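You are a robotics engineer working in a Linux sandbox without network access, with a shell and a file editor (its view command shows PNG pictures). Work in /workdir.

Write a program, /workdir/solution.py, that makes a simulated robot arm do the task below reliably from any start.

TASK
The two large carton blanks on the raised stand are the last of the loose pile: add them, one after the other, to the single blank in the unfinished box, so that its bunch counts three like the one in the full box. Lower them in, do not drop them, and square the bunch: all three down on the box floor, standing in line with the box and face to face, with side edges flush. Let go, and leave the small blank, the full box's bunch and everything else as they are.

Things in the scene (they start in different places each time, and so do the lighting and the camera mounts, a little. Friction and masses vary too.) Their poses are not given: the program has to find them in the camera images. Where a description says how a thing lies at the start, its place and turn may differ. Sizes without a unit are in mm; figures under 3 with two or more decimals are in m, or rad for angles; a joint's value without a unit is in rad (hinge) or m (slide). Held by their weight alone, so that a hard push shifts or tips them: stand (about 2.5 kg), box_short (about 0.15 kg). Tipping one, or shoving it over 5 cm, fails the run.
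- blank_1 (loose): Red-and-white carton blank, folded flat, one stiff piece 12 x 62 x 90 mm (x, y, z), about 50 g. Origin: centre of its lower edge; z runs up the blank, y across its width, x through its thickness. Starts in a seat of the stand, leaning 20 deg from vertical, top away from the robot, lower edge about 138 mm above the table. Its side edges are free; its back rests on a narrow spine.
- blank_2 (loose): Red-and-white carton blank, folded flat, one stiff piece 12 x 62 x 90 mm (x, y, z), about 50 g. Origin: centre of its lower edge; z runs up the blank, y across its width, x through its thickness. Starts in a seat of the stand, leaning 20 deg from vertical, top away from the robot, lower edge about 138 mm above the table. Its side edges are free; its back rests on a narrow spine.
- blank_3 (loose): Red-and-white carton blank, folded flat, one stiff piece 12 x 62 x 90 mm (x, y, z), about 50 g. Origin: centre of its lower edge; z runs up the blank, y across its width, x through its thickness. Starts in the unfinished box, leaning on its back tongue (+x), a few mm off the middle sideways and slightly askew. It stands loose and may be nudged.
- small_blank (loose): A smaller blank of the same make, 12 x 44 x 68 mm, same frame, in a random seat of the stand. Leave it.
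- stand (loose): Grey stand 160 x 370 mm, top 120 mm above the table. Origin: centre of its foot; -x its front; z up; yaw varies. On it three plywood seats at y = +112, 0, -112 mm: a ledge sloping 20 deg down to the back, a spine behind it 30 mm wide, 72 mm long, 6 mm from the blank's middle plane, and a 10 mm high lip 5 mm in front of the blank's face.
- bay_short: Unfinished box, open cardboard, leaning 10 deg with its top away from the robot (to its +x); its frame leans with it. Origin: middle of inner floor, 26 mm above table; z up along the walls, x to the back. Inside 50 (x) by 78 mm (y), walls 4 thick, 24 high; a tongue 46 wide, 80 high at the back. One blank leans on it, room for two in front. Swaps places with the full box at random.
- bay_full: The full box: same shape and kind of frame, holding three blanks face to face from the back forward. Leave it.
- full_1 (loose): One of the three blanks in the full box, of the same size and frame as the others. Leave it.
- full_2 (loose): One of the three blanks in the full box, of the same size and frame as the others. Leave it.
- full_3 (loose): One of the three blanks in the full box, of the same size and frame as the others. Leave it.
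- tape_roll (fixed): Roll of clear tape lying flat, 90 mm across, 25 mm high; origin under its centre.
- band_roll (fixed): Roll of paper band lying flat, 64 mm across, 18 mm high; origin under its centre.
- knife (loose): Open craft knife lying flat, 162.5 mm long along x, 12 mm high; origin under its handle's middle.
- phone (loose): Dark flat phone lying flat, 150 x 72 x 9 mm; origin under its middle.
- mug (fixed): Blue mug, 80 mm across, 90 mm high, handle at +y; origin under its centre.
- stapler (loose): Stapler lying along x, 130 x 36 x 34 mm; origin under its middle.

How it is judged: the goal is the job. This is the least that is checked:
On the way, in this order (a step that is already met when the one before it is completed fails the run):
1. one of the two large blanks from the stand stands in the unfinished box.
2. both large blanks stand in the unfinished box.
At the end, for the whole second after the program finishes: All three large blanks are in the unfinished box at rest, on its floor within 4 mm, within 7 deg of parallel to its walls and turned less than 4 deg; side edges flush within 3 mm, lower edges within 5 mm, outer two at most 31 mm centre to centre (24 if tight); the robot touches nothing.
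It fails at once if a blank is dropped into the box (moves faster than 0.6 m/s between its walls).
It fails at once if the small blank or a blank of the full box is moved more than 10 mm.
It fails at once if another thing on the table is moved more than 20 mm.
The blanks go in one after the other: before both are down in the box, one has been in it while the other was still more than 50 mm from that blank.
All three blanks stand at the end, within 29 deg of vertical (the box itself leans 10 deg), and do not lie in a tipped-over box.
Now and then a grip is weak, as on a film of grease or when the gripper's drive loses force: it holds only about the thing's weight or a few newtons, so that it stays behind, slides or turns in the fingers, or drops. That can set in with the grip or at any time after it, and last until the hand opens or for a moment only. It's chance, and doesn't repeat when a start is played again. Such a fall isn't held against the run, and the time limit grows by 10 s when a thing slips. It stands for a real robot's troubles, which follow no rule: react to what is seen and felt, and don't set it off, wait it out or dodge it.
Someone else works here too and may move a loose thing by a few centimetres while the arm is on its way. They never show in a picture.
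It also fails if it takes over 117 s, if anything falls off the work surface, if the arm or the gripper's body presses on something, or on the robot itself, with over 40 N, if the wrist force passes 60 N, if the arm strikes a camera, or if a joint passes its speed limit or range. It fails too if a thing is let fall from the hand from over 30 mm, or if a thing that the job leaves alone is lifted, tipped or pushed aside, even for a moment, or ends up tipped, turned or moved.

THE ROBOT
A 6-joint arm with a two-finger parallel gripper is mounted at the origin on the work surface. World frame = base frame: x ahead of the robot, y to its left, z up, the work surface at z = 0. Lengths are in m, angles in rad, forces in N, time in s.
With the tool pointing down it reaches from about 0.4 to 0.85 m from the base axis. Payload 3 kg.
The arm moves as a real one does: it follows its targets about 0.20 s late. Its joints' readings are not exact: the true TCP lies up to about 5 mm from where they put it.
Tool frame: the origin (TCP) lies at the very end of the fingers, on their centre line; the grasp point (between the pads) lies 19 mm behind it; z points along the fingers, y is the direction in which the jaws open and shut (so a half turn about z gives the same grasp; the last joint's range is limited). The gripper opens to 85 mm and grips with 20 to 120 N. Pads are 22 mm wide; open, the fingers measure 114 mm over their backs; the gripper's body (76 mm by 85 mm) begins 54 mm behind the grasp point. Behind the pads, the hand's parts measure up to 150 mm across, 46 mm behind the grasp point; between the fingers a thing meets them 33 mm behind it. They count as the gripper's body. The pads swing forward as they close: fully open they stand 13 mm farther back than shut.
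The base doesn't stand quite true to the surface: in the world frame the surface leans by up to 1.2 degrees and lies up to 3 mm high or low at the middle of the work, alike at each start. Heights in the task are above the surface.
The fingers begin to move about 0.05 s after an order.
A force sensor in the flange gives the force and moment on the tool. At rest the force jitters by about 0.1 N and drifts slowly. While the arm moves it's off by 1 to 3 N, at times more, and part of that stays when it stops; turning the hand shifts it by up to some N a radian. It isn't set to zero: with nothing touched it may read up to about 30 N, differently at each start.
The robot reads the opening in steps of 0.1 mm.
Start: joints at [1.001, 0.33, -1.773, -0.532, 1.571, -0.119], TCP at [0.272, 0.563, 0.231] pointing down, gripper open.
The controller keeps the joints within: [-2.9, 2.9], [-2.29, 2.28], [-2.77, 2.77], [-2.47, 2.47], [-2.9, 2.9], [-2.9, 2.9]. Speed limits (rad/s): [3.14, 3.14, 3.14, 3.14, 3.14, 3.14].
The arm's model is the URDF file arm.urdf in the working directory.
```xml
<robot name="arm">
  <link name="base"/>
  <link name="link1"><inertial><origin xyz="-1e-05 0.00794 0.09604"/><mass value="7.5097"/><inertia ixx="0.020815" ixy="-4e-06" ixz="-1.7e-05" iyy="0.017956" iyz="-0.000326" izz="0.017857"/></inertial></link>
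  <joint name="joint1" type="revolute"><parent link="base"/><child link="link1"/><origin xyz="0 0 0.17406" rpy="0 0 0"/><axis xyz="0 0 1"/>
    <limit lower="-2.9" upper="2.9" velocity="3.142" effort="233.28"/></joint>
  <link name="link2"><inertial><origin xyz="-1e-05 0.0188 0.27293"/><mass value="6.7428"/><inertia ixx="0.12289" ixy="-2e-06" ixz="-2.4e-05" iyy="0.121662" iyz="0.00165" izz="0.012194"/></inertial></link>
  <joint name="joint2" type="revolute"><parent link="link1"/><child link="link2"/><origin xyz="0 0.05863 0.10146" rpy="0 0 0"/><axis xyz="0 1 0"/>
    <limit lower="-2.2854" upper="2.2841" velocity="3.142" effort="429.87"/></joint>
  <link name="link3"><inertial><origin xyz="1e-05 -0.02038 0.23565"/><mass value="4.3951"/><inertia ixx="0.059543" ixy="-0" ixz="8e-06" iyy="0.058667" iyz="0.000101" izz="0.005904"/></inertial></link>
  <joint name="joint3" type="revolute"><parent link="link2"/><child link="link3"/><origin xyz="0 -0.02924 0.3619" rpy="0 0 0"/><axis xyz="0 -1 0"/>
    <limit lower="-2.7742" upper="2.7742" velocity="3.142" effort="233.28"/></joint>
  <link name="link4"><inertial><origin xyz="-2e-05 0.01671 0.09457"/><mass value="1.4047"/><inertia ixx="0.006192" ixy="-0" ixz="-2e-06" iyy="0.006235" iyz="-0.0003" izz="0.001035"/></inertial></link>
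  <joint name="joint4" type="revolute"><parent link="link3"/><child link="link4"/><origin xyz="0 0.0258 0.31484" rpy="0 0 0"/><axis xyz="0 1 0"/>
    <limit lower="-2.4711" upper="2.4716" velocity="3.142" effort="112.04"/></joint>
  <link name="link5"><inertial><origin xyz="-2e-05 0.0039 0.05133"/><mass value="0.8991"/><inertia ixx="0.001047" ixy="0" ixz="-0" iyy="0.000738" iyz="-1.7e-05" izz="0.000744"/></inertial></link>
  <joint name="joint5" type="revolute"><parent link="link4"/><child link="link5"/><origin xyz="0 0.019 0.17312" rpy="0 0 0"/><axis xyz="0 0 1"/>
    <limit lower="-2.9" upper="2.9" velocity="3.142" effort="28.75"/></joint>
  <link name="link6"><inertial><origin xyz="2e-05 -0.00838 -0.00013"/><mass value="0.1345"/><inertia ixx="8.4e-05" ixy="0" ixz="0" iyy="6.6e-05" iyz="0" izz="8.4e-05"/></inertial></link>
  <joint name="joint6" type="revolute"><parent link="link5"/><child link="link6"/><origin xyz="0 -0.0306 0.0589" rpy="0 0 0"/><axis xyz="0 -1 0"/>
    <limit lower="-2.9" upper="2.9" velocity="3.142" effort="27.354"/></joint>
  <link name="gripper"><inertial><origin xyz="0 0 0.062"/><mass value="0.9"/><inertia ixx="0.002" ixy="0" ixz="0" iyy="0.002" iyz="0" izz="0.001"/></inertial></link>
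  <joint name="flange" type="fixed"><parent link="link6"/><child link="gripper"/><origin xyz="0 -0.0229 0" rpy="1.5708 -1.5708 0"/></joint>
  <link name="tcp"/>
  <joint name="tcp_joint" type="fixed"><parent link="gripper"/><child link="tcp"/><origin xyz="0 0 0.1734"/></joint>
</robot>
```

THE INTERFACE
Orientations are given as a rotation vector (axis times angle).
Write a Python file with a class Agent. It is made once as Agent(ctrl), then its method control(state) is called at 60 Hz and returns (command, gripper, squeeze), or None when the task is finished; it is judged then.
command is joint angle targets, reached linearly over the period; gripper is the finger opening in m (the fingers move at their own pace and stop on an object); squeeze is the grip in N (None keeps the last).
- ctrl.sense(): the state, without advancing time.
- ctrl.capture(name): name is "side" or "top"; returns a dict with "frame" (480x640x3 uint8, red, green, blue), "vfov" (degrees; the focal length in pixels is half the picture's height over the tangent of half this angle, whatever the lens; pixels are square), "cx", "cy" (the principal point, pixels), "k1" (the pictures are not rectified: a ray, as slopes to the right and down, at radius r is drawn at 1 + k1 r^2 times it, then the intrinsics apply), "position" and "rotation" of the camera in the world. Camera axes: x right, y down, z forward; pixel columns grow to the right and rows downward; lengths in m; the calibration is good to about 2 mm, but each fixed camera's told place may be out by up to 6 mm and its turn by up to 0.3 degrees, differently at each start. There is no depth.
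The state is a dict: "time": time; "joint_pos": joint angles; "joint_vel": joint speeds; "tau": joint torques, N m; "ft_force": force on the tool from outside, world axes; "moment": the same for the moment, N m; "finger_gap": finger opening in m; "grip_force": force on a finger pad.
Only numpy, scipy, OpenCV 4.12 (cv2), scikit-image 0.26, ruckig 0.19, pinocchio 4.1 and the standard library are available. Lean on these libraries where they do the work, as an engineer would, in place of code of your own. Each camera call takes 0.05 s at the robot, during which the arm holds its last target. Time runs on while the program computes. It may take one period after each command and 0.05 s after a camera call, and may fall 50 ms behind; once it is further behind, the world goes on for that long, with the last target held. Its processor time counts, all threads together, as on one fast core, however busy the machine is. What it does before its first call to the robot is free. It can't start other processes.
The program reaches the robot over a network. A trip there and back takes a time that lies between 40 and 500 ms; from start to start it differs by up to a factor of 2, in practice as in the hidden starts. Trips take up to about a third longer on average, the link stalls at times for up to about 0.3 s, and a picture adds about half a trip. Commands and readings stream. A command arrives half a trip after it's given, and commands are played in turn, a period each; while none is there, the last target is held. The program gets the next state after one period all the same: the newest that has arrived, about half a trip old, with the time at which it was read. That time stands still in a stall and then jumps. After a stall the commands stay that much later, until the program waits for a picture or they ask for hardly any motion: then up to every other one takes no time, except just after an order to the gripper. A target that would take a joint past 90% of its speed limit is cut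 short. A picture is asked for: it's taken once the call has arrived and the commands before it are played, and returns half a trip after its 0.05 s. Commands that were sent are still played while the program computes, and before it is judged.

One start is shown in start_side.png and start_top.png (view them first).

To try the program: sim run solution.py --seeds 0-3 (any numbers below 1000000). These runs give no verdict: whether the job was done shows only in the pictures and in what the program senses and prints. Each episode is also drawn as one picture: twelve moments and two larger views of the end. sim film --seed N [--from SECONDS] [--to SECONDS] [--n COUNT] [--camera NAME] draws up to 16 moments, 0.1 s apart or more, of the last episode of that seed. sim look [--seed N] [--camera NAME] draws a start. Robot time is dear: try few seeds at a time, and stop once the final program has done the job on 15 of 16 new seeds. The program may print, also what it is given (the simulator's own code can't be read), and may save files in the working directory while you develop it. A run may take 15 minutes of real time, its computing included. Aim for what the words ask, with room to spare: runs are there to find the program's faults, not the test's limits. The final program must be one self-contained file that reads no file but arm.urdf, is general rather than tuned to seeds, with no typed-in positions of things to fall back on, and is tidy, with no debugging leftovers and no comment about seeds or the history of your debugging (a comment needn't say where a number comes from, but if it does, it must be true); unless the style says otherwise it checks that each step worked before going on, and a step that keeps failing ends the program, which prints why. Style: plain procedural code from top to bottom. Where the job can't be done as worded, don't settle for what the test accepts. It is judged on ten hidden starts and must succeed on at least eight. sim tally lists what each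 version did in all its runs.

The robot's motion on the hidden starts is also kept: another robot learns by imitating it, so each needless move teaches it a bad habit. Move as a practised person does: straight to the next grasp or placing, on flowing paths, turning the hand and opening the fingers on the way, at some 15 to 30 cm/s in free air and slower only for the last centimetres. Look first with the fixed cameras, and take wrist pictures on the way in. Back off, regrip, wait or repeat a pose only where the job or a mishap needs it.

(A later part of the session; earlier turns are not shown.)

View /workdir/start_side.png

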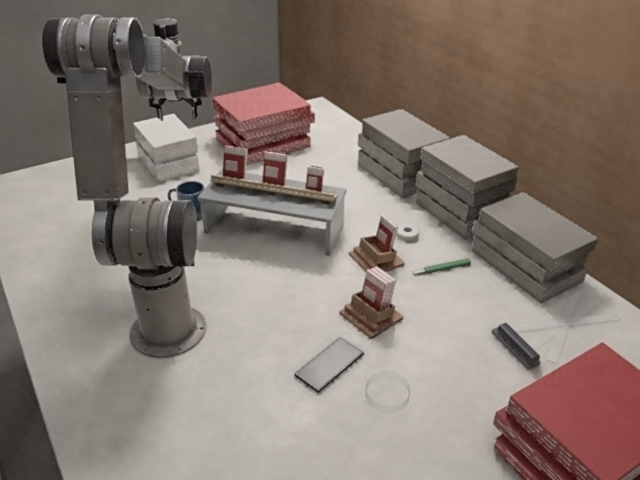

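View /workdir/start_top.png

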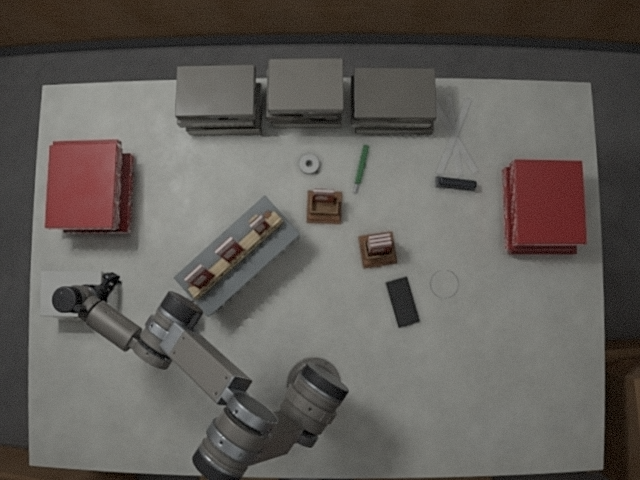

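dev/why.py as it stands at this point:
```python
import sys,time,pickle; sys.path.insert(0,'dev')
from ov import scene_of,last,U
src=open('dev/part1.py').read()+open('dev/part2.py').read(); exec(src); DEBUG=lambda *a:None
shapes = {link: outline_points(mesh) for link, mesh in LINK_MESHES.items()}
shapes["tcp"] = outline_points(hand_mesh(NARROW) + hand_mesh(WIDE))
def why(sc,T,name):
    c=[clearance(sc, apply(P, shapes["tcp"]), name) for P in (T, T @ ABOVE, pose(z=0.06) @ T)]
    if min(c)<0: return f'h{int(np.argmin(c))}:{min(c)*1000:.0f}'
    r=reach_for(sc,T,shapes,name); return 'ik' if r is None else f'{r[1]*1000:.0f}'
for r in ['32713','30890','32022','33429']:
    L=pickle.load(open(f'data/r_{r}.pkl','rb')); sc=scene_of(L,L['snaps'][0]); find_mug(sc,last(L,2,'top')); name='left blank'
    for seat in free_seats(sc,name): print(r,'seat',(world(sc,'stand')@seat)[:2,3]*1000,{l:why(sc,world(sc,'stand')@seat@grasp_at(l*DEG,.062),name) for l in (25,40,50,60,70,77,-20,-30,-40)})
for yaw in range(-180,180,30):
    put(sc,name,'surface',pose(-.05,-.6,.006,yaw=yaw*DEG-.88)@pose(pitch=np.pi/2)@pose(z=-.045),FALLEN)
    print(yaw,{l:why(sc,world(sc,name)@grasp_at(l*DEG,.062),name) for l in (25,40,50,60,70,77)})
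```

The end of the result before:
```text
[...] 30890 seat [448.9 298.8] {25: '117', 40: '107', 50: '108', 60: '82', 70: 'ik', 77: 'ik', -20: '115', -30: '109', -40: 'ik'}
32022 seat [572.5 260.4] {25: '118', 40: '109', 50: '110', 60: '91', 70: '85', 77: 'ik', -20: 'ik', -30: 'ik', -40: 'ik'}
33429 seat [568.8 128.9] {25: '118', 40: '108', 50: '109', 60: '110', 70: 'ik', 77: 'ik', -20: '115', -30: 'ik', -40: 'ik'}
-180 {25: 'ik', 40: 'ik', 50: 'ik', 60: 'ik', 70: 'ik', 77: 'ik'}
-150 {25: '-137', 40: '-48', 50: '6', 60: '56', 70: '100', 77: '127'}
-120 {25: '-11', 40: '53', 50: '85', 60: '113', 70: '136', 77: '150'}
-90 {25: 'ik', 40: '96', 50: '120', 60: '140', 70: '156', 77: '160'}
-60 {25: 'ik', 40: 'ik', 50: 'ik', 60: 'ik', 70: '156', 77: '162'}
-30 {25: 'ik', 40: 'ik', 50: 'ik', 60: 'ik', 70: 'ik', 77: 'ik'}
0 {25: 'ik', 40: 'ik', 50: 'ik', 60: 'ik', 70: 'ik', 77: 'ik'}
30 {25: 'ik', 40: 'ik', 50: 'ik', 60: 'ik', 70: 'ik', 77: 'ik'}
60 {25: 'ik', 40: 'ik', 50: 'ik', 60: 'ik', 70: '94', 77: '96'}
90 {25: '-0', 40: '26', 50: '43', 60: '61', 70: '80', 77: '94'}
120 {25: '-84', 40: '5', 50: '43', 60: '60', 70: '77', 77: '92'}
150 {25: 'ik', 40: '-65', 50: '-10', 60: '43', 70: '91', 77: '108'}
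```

```bash
cd /workdir; cat >> dev/why.py <<'E'
print()
for k in ('stand','box','full box','mug'): sc.bodies[k].pose=pose(1,1)
for r in (.42,.5,.58,.66):
  print(r)
  for yaw in range(-180,180,30):
    put(sc,name,'surface',pose(r-.55,0,.006,yaw=yaw*DEG)@pose(pitch=np.pi/2)@pose(z=-.045),FALLEN)
    print('  ',yaw,{l:why(sc,world(sc,name)@grasp_at(l*DEG,.062),name) for l in (40,50,60,65)})
E
OPENBLAS_NUM_THREADS=1 python3 dev/why.py | tail -52
```

```text
0.42
   -180 {40: 'ik', 50: 'ik', 60: 'ik', 65: 'ik'}
   -150 {40: 'ik', 50: 'ik', 60: 'ik', 65: 'ik'}
   -120 {40: '95', 50: '119', 60: '139', 65: '147'}
   -90 {40: '95', 50: '119', 60: '139', 65: '147'}
   -60 {40: '96', 50: '119', 60: '139', 65: '148'}
   -30 {40: '96', 50: '119', 60: '139', 65: '148'}
   0 {40: '96', 50: '119', 60: '139', 65: '148'}
   30 {40: '96', 50: '119', 60: '139', 65: '148'}
   60 {40: '95', 50: '119', 60: '139', 65: '148'}
   90 {40: '95', 50: '119', 60: '139', 65: '147'}
   120 {40: 'ik', 50: 'ik', 60: 'ik', 65: 'ik'}
   150 {40: 'ik', 50: 'ik', 60: 'ik', 65: 'ik'}
0.5
   -180 {40: 'ik', 50: 'ik', 60: 'ik', 65: 'ik'}
   -150 {40: 'ik', 50: 'ik', 60: 'ik', 65: '88'}
   -120 {40: '95', 50: '119', 60: '134', 65: '141'}
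   -90 {40: '96', 50: '119', 60: '139', 65: '148'}
   -60 {40: '96', 50: '119', 60: '139', 65: '148'}
   -30 {40: '96', 50: '119', 60: '139', 65: '148'}
   0 {40: '96', 50: '120', 60: '140', 65: '148'}
   30 {40: '96', 50: '120', 60: '140', 65: '148'}
   60 {40: '96', 50: '119', 60: '140', 65: '148'}
   90 {40: '96', 50: '119', 60: '139', 65: '148'}
   120 {40: '21', 50: '59', 60: '92', 65: '107'}
   150 {40: 'ik', 50: 'ik', 60: 'ik', 65: 'ik'}
0.58
   -180 {40: 'ik', 50: 'ik', 60: 'ik', 65: 'ik'}
   -150 {40: 'ik', 50: '18', 60: '63', 65: '84'}
   -120 {40: '88', 50: '108', 60: '127', 65: '136'}
   -90 {40: '96', 50: '119', 60: '139', 65: '148'}
   -60 {40: '96', 50: '119', 60: '140', 65: '148'}
   -30 {40: 'ik', 50: '120', 60: '140', 65: '148'}
   0 {40: 'ik', 50: '120', 60: '140', 65: '148'}
   30 {40: 'ik', 50: '120', 60: '140', 65: '148'}
   60 {40: '96', 50: '120', 60: '140', 65: '148'}
   90 {40: '96', 50: '120', 60: '139', 65: '148'}
   120 {40: '14', 50: '55', 60: '91', 65: '107'}
   150 {40: 'ik', 50: 'ik', 60: '42', 65: '67'}
0.66
   -180 {40: 'ik', 50: 'ik', 60: 'ik', 65: 'ik'}
   -150 {40: '-41', 50: '13', 60: '60', 65: '82'}
   -120 {40: '72', 50: '97', 60: '120', 65: '131'}
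   -90 {40: '96', 50: '119', 60: '140', 65: '148'}
   -60 {40: 'ik', 50: '120', 60: '140', 65: '148'}
   -30 {40: 'ik', 50: 'ik', 60: '140', 65: '148'}
   0 {40: 'ik', 50: 'ik', 60: 'ik', 65: '149'}
   30 {40: 'ik', 50: 'ik', 60: '140', 65: '149'}
   60 {40: '96', 50: '120', 60: '140', 65: '148'}
   90 {40: '96', 50: '120', 60: '140', 65: '148'}
   120 {40: '9', 50: '53', 60: '89', 65: '106'}
   150 {40: 'ik', 50: '-8', 60: '43', 65: '67'}
```

```bash
cd /workdir; ls; ls dev; wc dev/part1.py dev/part2.py; cat dev/part2.py
```

```bash
cd /workdir; cat dev/part1.py
```

```bash
cd /workdir; cat dev/shim.py dev/inject.py dev/cover.py dev/why.py dev/ticks.py
```

```text
arm.urdf
data
dev
pics
probe.py
probe2.py
start_side.png
start_top.png
try.py
G.json
G_g1.json
G_g2.json
G_lin1.json
closeup.py
conv.py
cover.py
ends.py
griptest.py
inject.py
ov.py
part1.py
part2.py
psf.py
shape.py
shim.py
t1.py
t2.py
ticks.py
track.py
vis.py
why.py
  695  4592 34063 dev/part1.py
  575  3734 27834 dev/part2.py
 1270  8326 61897 total


# ---------------------------------------------------------------- moving the arm
# The functions that take the robot are generators: each command they yield takes one control period.

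FAST, BRISK, SLOW, CREEP = 0.28, 0.14, 0.05, 0.004     # m/s
JOINT_RATE = 1.2                                       # rad/s
OPEN, SHUT = 0.085, 0.045                              # m
SNUG = WIDE - 0.5 * MM         # grips as firmly as SHUT, but does not close over a blank that has fallen out
SQUEEZE, BUMP, TOUCH = 20.0, 12.0, 2.5                 # N


def command(robot):
    return robot.target, robot.opening, SQUEEZE


def wait(robot, seconds):
    for _ in range(round(seconds * RATE)):
        yield command(robot)


def hand_pose(scene, q):
    """Where joint targets put the hand."""
    return link_pose(q + scene.bodies["joints"].pose) @ scene.bodies["tcp"].pose


def joints_for(scene, T, near):
    offsets = scene.bodies["joints"].pose
    q = solve_joints(T @ inv(scene.bodies["tcp"].pose), near + offsets)
    return None if q is None else q - offsets


def plan(scene, q, legs, easing):
    """One joint target a period along legs (goal, speed). A pose is reached in a straight line, joint
    angles directly. The path is averaged over easing seconds to smooth its start, corners and end."""
    knots, times = [q], [0.0]
    for goal, speed in legs:
        start = hand_pose(scene, knots[-1])
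        length = np.linalg.norm((goal if goal.ndim == 2 else hand_pose(scene, goal))[:3, 3] - start[:3, 3])
        count = int(length / 0.02) + 2 if goal.ndim == 2 else 1
        for i in range(1, count + 1):
            q = joints_for(scene, between(start, goal, i / count), knots[-1]) if goal.ndim == 2 else goal
            if q is None:
                raise GiveUp("the hand's path would leave the arm's reach")
            times.append(times[-1] + max(length / count / speed, np.abs(q - knots[-1]).max() / JOINT_RATE, 1e-4))
            knots.append(q)
    kernel = np.hanning(round(easing * RATE))
    ticks = np.arange(2 - len(kernel), np.ceil(times[-1] * RATE) + len(kernel) - 1) / RATE
    return np.transpose([np.convolve(np.interp(ticks, times, joint), kernel / kernel.sum(), "valid")
                         for joint in np.transpose(knots)])


def gripping(robot):
    recent = list(robot.history)[-8:]
    return abs(recent[-1]["finger_gap"] - WIDE) < 4 * MM and max(state["grip_force"] for state in recent) > 0.02


def forget_forces(robot, state):
    robot.history.extend([state] * robot.history.maxlen)


def move(robot, scene, legs, easing=0.5, holding=False, landing=None):
    """Follow the legs, and say how that ended: "arrived", "bump" against something, or held blank "lost".

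    landing is the TCP's height at which the held blank should meet its support. With it, the move
    can also end in a light "touch" there, or in a "slip" if the grip changes on the way."""
    grip = robot.history[-1]["grip_force"]
    for robot.target in plan(scene, robot.target, legs, easing):
        yield command(robot)
        state = robot.history[-1]
        scene.q = state["joint_pos"]
        # The sensor's offset wanders, so a push must show against the force of a moment ago.
        forces = np.array([earlier["ft_force"] for earlier in robot.history])
        push = forces[-2:].mean(axis=0) - forces[:10].mean(axis=0)
        load = min(np.linalg.norm(push), np.linalg.norm(forces[-1] - robot.free_force))
        near_support = landing is not None and world(scene, "tcp")[2, 3] < landing + 6 * MM
        if holding and not gripping(robot):
            outcome = "lost"
        elif near_support and push[2] > TOUCH:
            return "touch"
        elif load > (BUMP if landing is None else BUMP / 2):
            outcome = "bump"
        elif landing is not None and not near_support and abs(state["grip_force"] - grip) > SQUEEZE / 5:
            outcome = "slip"
        else:
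            continue
        if outcome == "bump" or landing is not None:
            # The arm lags, so it only stops if it is sent back, a little beyond where it is.
            lead = np.linalg.norm((link_pose(robot.target) - link_pose(scene.q))[:3, 3])
            robot.target = scene.q - (robot.target - scene.q) * 3 * MM / max(lead, MM)
        return outcome
    scene.q = robot.target
    return "arrived"


def travel(robot, scene, legs):
    """Move the empty hand, first backing off from the blank that its fingers may be around."""
    legs, robot.way_out = robot.way_out + legs, []
    if (yield from move(robot, scene, legs)) == "bump":
        raise GiveUp("the hand has met something on its way")


def set_fingers(robot, opening):
    """Open or close the fingers, and wait until they have got there or stopped on something."""
    robot.opening = opening
    before = robot.history[-1]["finger_gap"]
    for _ in range(round(1.5 * RATE)):
        yield command(robot)
        now, earlier = robot.history[-1], robot.history[-6]
        gap = now["finger_gap"]
        still = now["time"] - earlier["time"] > 0.05 and abs(gap - earlier["finger_gap"]) < 0.3 * MM
        if abs(gap - opening) < 8 * MM or (still and abs(gap - before) > 4 * MM):
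            break
    forget_forces(robot, robot.history[-1])


def look(robot, scene, *cameras):
    """Let the arm come to rest and take a picture with each camera."""
    yield from wait(robot, 0.3)
    views = [make_view(camera, robot.ctrl.capture(camera)) for camera in cameras]
    state = robot.ctrl.sense()
    forget_forces(robot, state)
    robot.free_force = state["ft_force"]
    set_arm(scene, state)
    return views


# ---------------------------------------------------------------- taking and placing a blank

TRIES = 4
POINT_DOWN = pose(roll=np.pi)
ABOVE = pose(z=-50 * MM)       # from a grasp back to where the open fingers are well clear of the blank
ROW_TOP = 0.226                # height of the tops of the blanks on the stand
PAD_HALF_WIDTH, PAD_TIP, PAD_ROOT = 11 * MM, 5.6 * MM, 43 * MM     # the last two behind the TCP, on a blank


def grasp_at(lean, height):
    """The hand in a blank's frame, on its side edges and leaning to its front by lean (to its back if
    negative). The pads stop 2.3 mm short of the face that the hand leans away from."""
    x = THICK / 2 - 2.3 * MM - PAD_HALF_WIDTH * np.cos(lean) + PAD_TIP * np.sin(abs(lean))
    return pose(x=np.sign(lean) * x, z=height, pitch=-lean) @ POINT_DOWN


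GRASP = grasp_at(10 * DEG, 50 * MM)     # leaves the hand upright at the box


def at_height(scene, T, height):
    """T moved straight up or down to a height above the surface."""
    return pose(z=height - (inv(world(scene, "surface")) @ T)[2, 3]) @ T


def edge_of_stand(scene, high, low):
    """On the way from high, over the stand, to low: the first pose, still high, that is clear of the seats."""
    to_stand, level = inv(world(scene, "stand")), pose(z=high[2, 3] - low[2, 3]) @ low
    for share in np.linspace(0, 1, 41):
        T = between(high, level, share)
        x, y, _ = (to_stand @ T)[:3, 3]
        if np.hypot(x - 15 * MM, max(abs(y) - SEAT_PITCH - WIDE / 2, 0)) > 0.11:
            break
    return T


def in_bay(scene, name):
    """A blank's pose in the unfinished box."""
    return inv(world(scene, "box") @ BAY) @ world(scene, name)


def hand_for(scene, name, T):
    """The hand's pose that puts the held blank at T in the unfinished box."""
    return world(scene, "box") @ BAY @ T @ inv(scene.bodies[name].pose)


def stands_in_box(scene, name):
    x, y, z, _, pitch, yaw = coordinates(in_bay(scene, name))
    return (BAY_FRONT < x < BAY_BACK and abs(y) < 12 * MM and abs(z) < 6 * MM
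            and abs(pitch) < 18 * DEG and abs(yaw) < 15 * DEG)


def way_in(scene, bunch):
    """Where, in the bay's frame, the next blank can go down freely: just before the bunch, and as
    nearly in line with it as the side walls safely allow."""
    x, y, _, _, _, yaw = coordinates(in_bay(scene, bunch[-1]))
    face = x - THICK / 2 - abs(yaw) * WIDE / 2
    return pose(x=max(face - THICK / 2 - 6 * MM, (face + BAY_FRONT) / 2), y=np.clip(y, -3 * MM, 3 * MM))


def over_box(scene, name, bunch):
    """The hand's pose from which the held blank is lowered."""
    return hand_for(scene, name, way_in(scene, bunch) @ pose(x=-6 * MM, z=TALL + 20 * MM))


def off_target(robot, scene, T):
    return np.linalg.norm(hand_pose(scene, robot.target)[:2, 3] - T[:2, 3]) > 6 * MM


def see_held(scene, side, name):
    """Measure the held blank, which may have slid or turned, and the box in one picture."""
    before, pads = scene.bodies[name].pose, pose(z=-22 * MM)
    box_job, rest = see_box(scene, side), others(scene, name)
    put(scene, name, "tcp", before, IN_HAND)
    if match(scene, side, [name], 1, rest)[0] < max(WELL_SEEN, match(scene, side, [name], 14, rest)[0] - 0.03):
        swings = [pads @ pose(pitch=angle * DEG) @ inv(pads) @ before for angle in range(-32, 33, 8)]
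        if search(scene, side, name, swings, 14, IN_HAND, rest) < SEEN:
            raise GiveUp(f"I cannot see how the {name} sits in the hand")
    refine(scene, [box_job, (side, family(scene, "tcp"))])
    slip = coordinates(inv(before) @ scene.bodies[name].pose)
    DEBUG(scene, 'held', name, match(scene, side, [name], 1, rest)[0], slip)
    if np.all(np.abs(slip) < spread(5, np.inf, 5, np.inf, 4, np.inf)):
        constrain(scene, name, "tcp", before, spread(1.5, np.inf, 1.2, np.inf, 0.8, np.inf))
    else:
        print(f"The {name} has slipped in the fingers.")


def take(robot, scene, name, grasp):
    """From above a blank, go down over it and grip it. Returns whether the fingers hold it."""
    T = world(scene, name) @ grasp
    robot.way_out = [(T @ ABOVE, BRISK)]
    if (yield from move(robot, scene, [(T @ pose(z=-10 * MM), BRISK), (T, SLOW)], 0.4)) == "bump":
        print(f"The fingers met something on their way down to the {name}.")
        return False
    yield from wait(robot, 0.1)
    yield from set_fingers(robot, SHUT)
    if gripping(robot) and robot.history[-1]["grip_force"] < SQUEEZE / 2:
        print(f"The grip on the {name} is weak: gripping again.")
        yield from set_fingers(robot, OPEN)
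        yield from set_fingers(robot, SHUT)
    if not gripping(robot):
        print(f"The fingers have missed the {name}.")
        yield from set_fingers(robot, OPEN)
        return False
    put(scene, name, "tcp", inv(grasp), IN_HAND)
    robot.way_out = []
    return True


def let_go(robot, scene, name, parent, sigma):
    put(scene, name, parent, inv(world(scene, parent)) @ world(scene, name), sigma)
    yield from set_fingers(robot, OPEN)
    robot.way_out = [(hand_pose(scene, robot.target) @ ABOVE, BRISK)]


def fetch(robot, scene, name, bunch):
    """Grip a blank in its seat. Returns whether that worked."""
    # Until a blank has been placed, the top camera helps to tie the hand to the things.
    cameras = ("side", "top") if len(bunch) == 1 else ("side",)
    above = world(scene, name) @ GRASP @ ABOVE
    high = at_height(scene, above, ROW_TOP + 25 * MM)
    start = robot.way_out[0][0] if robot.way_out else hand_pose(scene, robot.target)
    legs = [(edge_of_stand(scene, high, start), FAST), (high, FAST), (above, BRISK)]
    for _ in range(TRIES):
        yield from travel(robot, scene, legs)
        side, *top = yield from look(robot, scene, *cameras)
        see_box(scene, side)
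        if match(scene, side, bunch[-1:], 2, others(scene, bunch[-1]))[0] < SEEN:
            raise GiveUp(f"the {bunch[-1]} is no longer in the box")
        follow(scene, side, "stand")
        loosen(scene, name, IN_SEAT / 4)
        rest = others(scene, name)
        if match(scene, side, [name], 1, rest)[0] < max(SEEN, match(scene, side, [name], 10, rest)[0] - 0.03):
            if not find_in_seat(scene, side, name):
                return False
        refine(scene, [(side, family(scene, "stand")), (side, ["tcp"])] + [(view, WRIST) for view in top])
        DEBUG(scene, 'fetch', name, match(scene, side, [name], 1, rest)[0])
        above = world(scene, name) @ GRASP @ ABOVE
        if not off_target(robot, scene, above):
            return (yield from take(robot, scene, name, GRASP))
        legs, cameras = [(above, BRISK)], ("side",)
    raise GiveUp(f"the {name} does not keep still")


def carry(robot, scene, name, bunch):
    """Lift the held blank out of its seat and bring it over the box. Returns whether it is still held."""
    out, over = hand_pose(scene, robot.target) @ pose(z=-35 * MM), over_box(scene, name, bunch)
    high = at_height(scene, out, ROW_TOP + 75 * MM)
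    legs = [(out, BRISK), (high, FAST), (edge_of_stand(scene, high, over), FAST), (over, FAST)]
    outcome = yield from move(robot, scene, legs, holding=True)
    if outcome == "bump":
        raise GiveUp(f"the {name} has met something on its way to the box")
    return outcome == "arrived"


def set_down(robot, scene, name, bunch, legs):
    """After the given legs, lay the held blank against the bunch, which closes that up against the
    tongue, and lower it until the floor is felt. Returns as move does."""
    pad = apply(inv(scene.bodies[name].pose),
                [(x, 0, -z) for x in (-PAD_HALF_WIDTH, PAD_HALF_WIDTH) for z in (PAD_TIP, PAD_ROOT)])
    overhang = max(0.0, pad[:, 0].max() - THICK / 2)
    tight = slot(len(bunch)) @ pose(x=0.8 * MM - overhang, y=way_in(scene, bunch)[1, 3])
    near, low, floor, under = (hand_for(scene, name, tight @ pose(z=z * MM)) for z in (14, 4, 0, -6))
    legs = legs + [(near, 1.5 * SLOW), (low, 3 * CREEP), (under, CREEP)]
    robot.opening = SNUG
    return (yield from move(robot, scene, legs, 0.4, holding=True, landing=floor[2, 3]))


def release_in_box(robot, scene, name, bunch):
    yield from let_go(robot, scene, name, "box", IN_BOX)
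    for place, blank in enumerate(bunch + [name]):
        put(scene, blank, "box", BAY @ slot(place) @ pose(y=in_bay(scene, blank)[1, 3]), IN_BOX)


def insert(robot, scene, name, bunch):
    """From over the box, put the held blank in and let go. Returns False if it is lost before that."""
    outcome = None
    for _ in range(2 * TRIES):
        side, = yield from look(robot, scene, "side")
        if not gripping(robot):
            return False
        see_held(scene, side, name)
        if outcome == "arrived" and stands_in_box(scene, name):
            break       # down without a felt touch: the grip is too weak to push
        entry = way_in(scene, bunch)
        x, y, z = (inv(entry) @ in_bay(scene, name))[:3, 3]
        inside = z < 50 * MM
        if -13 * MM < x < (9 * MM if inside else 2 * MM) and abs(y) < 5 * MM:
            legs = [] if inside else [(hand_for(scene, name, entry @ pose(z=45 * MM)), BRISK)]
            outcome = yield from set_down(robot, scene, name, bunch, legs)
            DEBUG(scene, 'lowered ' + str(outcome), name)
            if outcome == "touch":
                break
            if outcome == "lost":
                return False
        else:
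            here, over = hand_pose(scene, robot.target), over_box(scene, name, bunch)
            up = pose(z=max(0.0, over[2, 3] - here[2, 3])) @ here
            yield from move(robot, scene, [(up, BRISK), (over, BRISK)], holding=True)
    else:
        raise GiveUp(f"the {name} will not go down into the box")
    yield from release_in_box(robot, scene, name, bunch)
    return True


# ---------------------------------------------------------------- getting a lost blank back

# Blocks (x, y and z ranges in mm) that the arm must keep out of.
BLANK_BULK = [((-6, 6), (-31, 31), (0, 90))]
BOX_BULK = [((-53, 53), (-55, 55), (0, 20)), ((-30, 33), (-43, 43), (0, 54)), ((25, 44), (-23, 23), (0, 101))]
BULK = {"surface": [((-2000, 2000), (-2000, 2000), (-500, 0))],
        "stand": [((-80, 80), (-185, 185), (110, 120)), ((-20, 27), (-175, 175), (120, 152))]
        + [((-74, 74), (y - 6, y + 6), (0, 110)) for y in (-175, 175)]
        + [((5, 38), (y - 15, y + 15), (120, 204)) for y in (-112, 0, 112)],
        "box": BOX_BULK, "full box": BOX_BULK + [((-12, 41), (-33, 33), (0, 117))],
        "small blank": [((-6, 6), (-22, 22), (0, 68))], "mug": [((-50, 50), (-50, 65), (0, 90))],
        **{name: BLANK_BULK for name in ("back blank", *LOOSE_BLANKS)}}
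NARROW = 0.076      # an opening that needs less room
HIGH = 0.3          # a height of the TCP at which a held blank clears everything


def clearance(scene, points, name):
    """The least distance from the points to the things other than the named blank."""
    distances = []
    for other, blocks in BULK.items():
        if other != name:
            local = apply(inv(world(scene, other)), points)[:, None]
            low, high = np.moveaxis(np.array(blocks) * MM, 2, 0)
            distances.append(np.maximum(low - local, local - high).max(axis=2).min())
    return min(distances)


def outline_points(mesh):
    """Points along all edges of a mesh."""
    points = np.vstack([corners + share * (np.roll(corners, 1, axis=0) - corners)
                        for _, corners, _ in mesh for share in (0, 1 / 3, 2 / 3)])
    return np.unique(points.round(4), axis=0)


def reach_for(scene, T, shapes, name):
    """Joint angles high above the hand pose T and the least room that the arm has at T, or None if T is
    out of reach or the hand would touch something there or on its way in."""
    if min(clearance(scene, apply(P, shapes["tcp"]), name) for P in (T, T @ ABOVE, pose(z=0.06) @ T)) < 0:
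        return None
    heading = np.arctan2(T[1, 3], T[0, 3])
    turn = np.arctan2(*(pose(yaw=-heading) @ T)[:2, 1] * (-1, -1))
    q = joints_for(scene, T, np.array([heading, 0.3, -1.8, -0.5, np.pi / 2, turn]))
    if q is None or q[2] > -0.3 or not 0.4 < q[4] < np.pi - 0.4:
        return None
    above = joints_for(scene, at_height(scene, T, HIGH), q)
    arm = np.vstack([apply(link_pose(q, link), shapes[link]) for link in ("link3", "link4", "link5")])
    return None if above is None else (above, clearance(scene, arm, name))


def choose_regrasp(scene, name):
    """A grasp on a fallen blank with which it can be stood in a free seat, and joint angles above both.
    Only if there is none with the print to the front may the blank be stood up the other way round."""
    shapes = {link: outline_points(mesh) for link, mesh in LINK_MESHES.items()}
    shapes["tcp"] = outline_points(hand_mesh(NARROW) + hand_mesh(WIDE))
    for facing, height in product((np.eye(4), pose(yaw=np.pi)), (62 * MM, 45 * MM, 28 * MM)):
        options = []
        for lean, wrist_turn in product((10, 25, 40, 50, 60, 70, 77, -10, -20, -30, -40), (0, np.pi)):
            if height < 55 * MM and abs(lean) < 60:
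                continue        # the blank's top would meet the palm
            grasp = grasp_at(lean * DEG, height) @ pose(yaw=wrist_turn)
            pick = reach_for(scene, world(scene, name) @ facing @ grasp, shapes, name)
            for seat in free_seats(scene, name) if pick else ():
                place = reach_for(scene, world(scene, "stand") @ seat @ grasp, shapes, name)
                if place and min(pick[1], place[1]) > 0.015:
                    options.append((min(pick[1], place[1], 0.06), -abs(lean), SimpleNamespace(
                        facing=facing, grasp=grasp, seat=seat, over_blank=pick[0], over_seat=place[0])))
        if options:
            return max(options, key=lambda option: option[:2])[2]
    raise GiveUp(f"the {name} lies where I cannot pick it up")


def turn_round(scene, name, facing):
    """Take a blank's frame as turned by facing, and leave its print where it is."""
    body = scene.bodies[name]
    mesh = [(material, apply(inv(facing), corners), normal @ facing[:3, :3]) for material, corners, normal in body.mesh]
    put(scene, name, body.parent, body.pose @ facing, FALLEN / 20, mesh)


def stand_up(robot, scene, name):
    """Pick up a fallen blank and stand it in a seat, where the usual grasp fits. Returns whether that worked."""
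    way = choose_regrasp(scene, name)
    DEBUG(scene, 'regrasp', name, way)
    if way.facing[0, 0] < 0:
        print(f"The {name} can only be stood up with its print to the other side.")
    turn_round(scene, name, way.facing)
    robot.opening = NARROW
    above = world(scene, name) @ way.grasp @ ABOVE
    yield from travel(robot, scene, [(way.over_blank, FAST), (above, BRISK)])
    side, = yield from look(robot, scene, "side")
    refine(scene, [(side, [name]), (side, ["tcp"])])
    axis = world(scene, name)[:3, 2]
    if not (yield from take(robot, scene, name, way.grasp)):
        return False
    out = pose(*(30 * MM * (axis if axis[2] > 0.5 else np.array([0, 0, 1])))) @ hand_pose(scene, robot.target)
    seat = world(scene, "stand") @ way.seat
    front, near, low, ledge, under = (seat @ pose(x=x * MM, z=z * MM) @ way.grasp
                                      for x, z in ((-15, 45), (-2, 18), (-2, 5), (-2, 0), (-2, -7)))
    legs = [(out, SLOW), (at_height(scene, out, HIGH), BRISK), (way.over_seat, FAST), (front, BRISK)]
    outcome = yield from move(robot, scene, legs, holding=True)
    if outcome == "arrived":
        legs = [(near, SLOW), (low, 3 * CREEP), (under, CREEP)]
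        outcome = yield from move(robot, scene, legs, 0.3, holding=True, landing=ledge[2, 3])
    DEBUG(scene, 'seated ' + str(outcome), name)
    if outcome == "lost":
        return False
    if coordinates(inv(seat) @ world(scene, name))[2] > 15 * MM:
        raise GiveUp(f"the {name} has met something on its way back to the stand")
    yield from let_go(robot, scene, name, "stand", BACK_IN_SEAT)
    put(scene, name, "stand", way.seat, BACK_IN_SEAT)
    return True


def recover(robot, scene, name, bunch):
    """Find a blank that is not in the hand as it should be; it ends up in a seat or standing in the box."""
    print(f"The {name} is not in the hand: looking for it.")
    yield from set_fingers(robot, OPEN)
    if robot.way_out:
        yield from travel(robot, scene, [])
    side, = yield from look(robot, scene, "side")
    if find_in_seat(scene, side, name):
        return
    for _ in range(TRIES):
        start = robot.way_out[0][0] if robot.way_out else hand_pose(scene, robot.target)
        up = at_height(scene, start, max(start[2, 3], ROW_TOP + 50 * MM))
        yield from travel(robot, scene, [(up, FAST), (np.r_[robot.home[0], UP_FROM_HOME + robot.home[1:]], FAST)])
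        side, top = yield from look(robot, scene, "side", "top")
        put(scene, name, "tcp", inv(GRASP), IN_HAND)
        follow(scene, top, "stand")
        see_box(scene, top)
        refine(scene, [(view, family(scene, thing)) for view in (top, side) for thing in ("stand", "box")], (1, 0, 0))
        if find_in_seat(scene, side, name) and match(scene, top, [name], 2)[0] > WELL_SEEN:
            return
        if find_in_box(scene, (top, side), name, len(bunch)):
            refine(scene, [(view, family(scene, "box")) for view in (top, side)])
            DEBUG(scene, 'inbox', name)
            if stands_in_box(scene, name):
                return
        if not find_fallen(scene, top, side, name):
            raise GiveUp(f"I cannot find the {name}")
        find_mug(scene, top)
        if (yield from stand_up(robot, scene, name)):
            return
        yield from set_fingers(robot, OPEN)
    raise GiveUp(f"I cannot pick the {name} up again")


UP_FROM_HOME = np.array([-0.07, 0.1, 0.17, 0, 0])


# ---------------------------------------------------------------- the job

def close_up(robot, scene, bunch):
    """Grip the front blank of a loose bunch again, and lay it tight against the others."""
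    *behind, name = bunch
    above = world(scene, name) @ GRASP @ ABOVE
    start = robot.way_out[0][0] if robot.way_out else hand_pose(scene, robot.target)
    level = at_height(scene, above, max(start[2, 3], above[2, 3]))
    yield from travel(robot, scene, [(level, FAST), (above, BRISK)])
    side, = yield from look(robot, scene, "side")
    refine(scene, [see_box(scene, side), (side, ["tcp"])])
    if not (yield from take(robot, scene, name, GRASP)):
        raise GiveUp(f"I cannot grip the {name} in the box")
    lifted = hand_pose(scene, robot.target) @ pose(z=-13 * MM)
    yield from set_down(robot, scene, name, behind, [(lifted, SLOW)])
    yield from release_in_box(robot, scene, name, behind)


def add_blank(robot, scene, name, bunch):
    for _ in range(TRIES):
        if ((yield from fetch(robot, scene, name, bunch)) and (yield from carry(robot, scene, name, bunch))
                and (yield from insert(robot, scene, name, bunch))):
            return
        yield from recover(robot, scene, name, bunch)
        if scene.bodies[name].parent == "box":
            yield from close_up(robot, scene, bunch + [name])
            return
    raise GiveUp(f"the {name} keeps getting away")


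def pinch(robot, scene, bunch):
    """With the open fingers still beside the front blank, close them once over the side edges of all
    three, and lift the hand away. Returns how wide the bunch was between the pads."""
    y = np.clip(np.mean([in_bay(scene, name)[1, 3] for name in bunch]), -5 * MM, 5 * MM)
    T = world(scene, "box") @ BAY @ slot(1) @ pose(x=3.5 * MM, y=y, z=50 * MM, pitch=-10 * DEG) @ POINT_DOWN
    robot.way_out = []
    yield from travel(robot, scene, [(T, 1.5 * SLOW)])
    yield from wait(robot, 0.15)
    yield from set_fingers(robot, SHUT)
    width = robot.history[-1]["finger_gap"]
    yield from set_fingers(robot, OPEN)
    yield from travel(robot, scene, [(T @ ABOVE, BRISK), (T @ ABOVE @ ABOVE, FAST)])
    for place, name in enumerate(bunch):
        put(scene, name, "box", BAY @ slot(place) @ pose(y=y), IN_BOX)
    return width


def square(robot, scene, bunch):
    """Make the side edges flush and check the bunch; close it up again if it is not square."""
    for attempt in range(TRIES):
        if attempt:
            yield from close_up(robot, scene, bunch)
        width = yield from pinch(robot, scene, bunch)
        side, = yield from look(robot, scene, "side")
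        refine(scene, [see_box(scene, side)])
        DEBUG(scene, 'end', bunch[-1])
        if match(scene, side, bunch, 1, others(scene, "box") + ["box"])[0] < SEEN:
            raise GiveUp("the bunch is no longer standing in the box")
        middles = np.array([coordinates(in_bay(scene, name) @ pose(z=TALL / 2)) for name in bunch])
        depth, stagger = np.ptp(middles[:, :2], axis=0)
        lean, turn = np.abs(middles[:, 4:]).max(axis=0)
        print(f"Bunch: {width / MM:.1f} mm wide between the pads; in the picture {depth / MM:.1f} mm from the first "
              f"blank to the last, edges within {stagger / MM:.1f} mm, lean {lean / DEG:.1f} and turn {turn / DEG:.1f} deg.")
        if (abs(width - WIDE) < 1.2 * MM and depth < 2 * THICK + 3 * MM and stagger < 4 * MM
                and lean < 4 * DEG and turn < 3 * DEG):
            return
    raise GiveUp("the bunch will not come square")


def job(robot):
    shots = {camera: robot.ctrl.capture(camera) for camera in ("top", "side")}
    scene = survey(shots, robot.ctrl.sense())
    bunch = ["back blank"]
    for name in LOOSE_BLANKS:
        yield from add_blank(robot, scene, name, bunch)
        bunch.append(name)
    yield from square(robot, scene, bunch)
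    print("Done.")


class Agent:
    def __init__(self, ctrl):
        state = ctrl.sense()
        self.robot = SimpleNamespace(
            ctrl=ctrl, history=deque([state] * 30, maxlen=30), free_force=state["ft_force"],
            home=state["joint_pos"], target=state["joint_pos"], opening=OPEN, way_out=[])
        self.commands = job(self.robot)

    def control(self, state):
        self.robot.history.append(state)
        try:
            return next(self.commands, None)
        except GiveUp as reason:
            print(f"Stopped: {reason}.")
            return None
```

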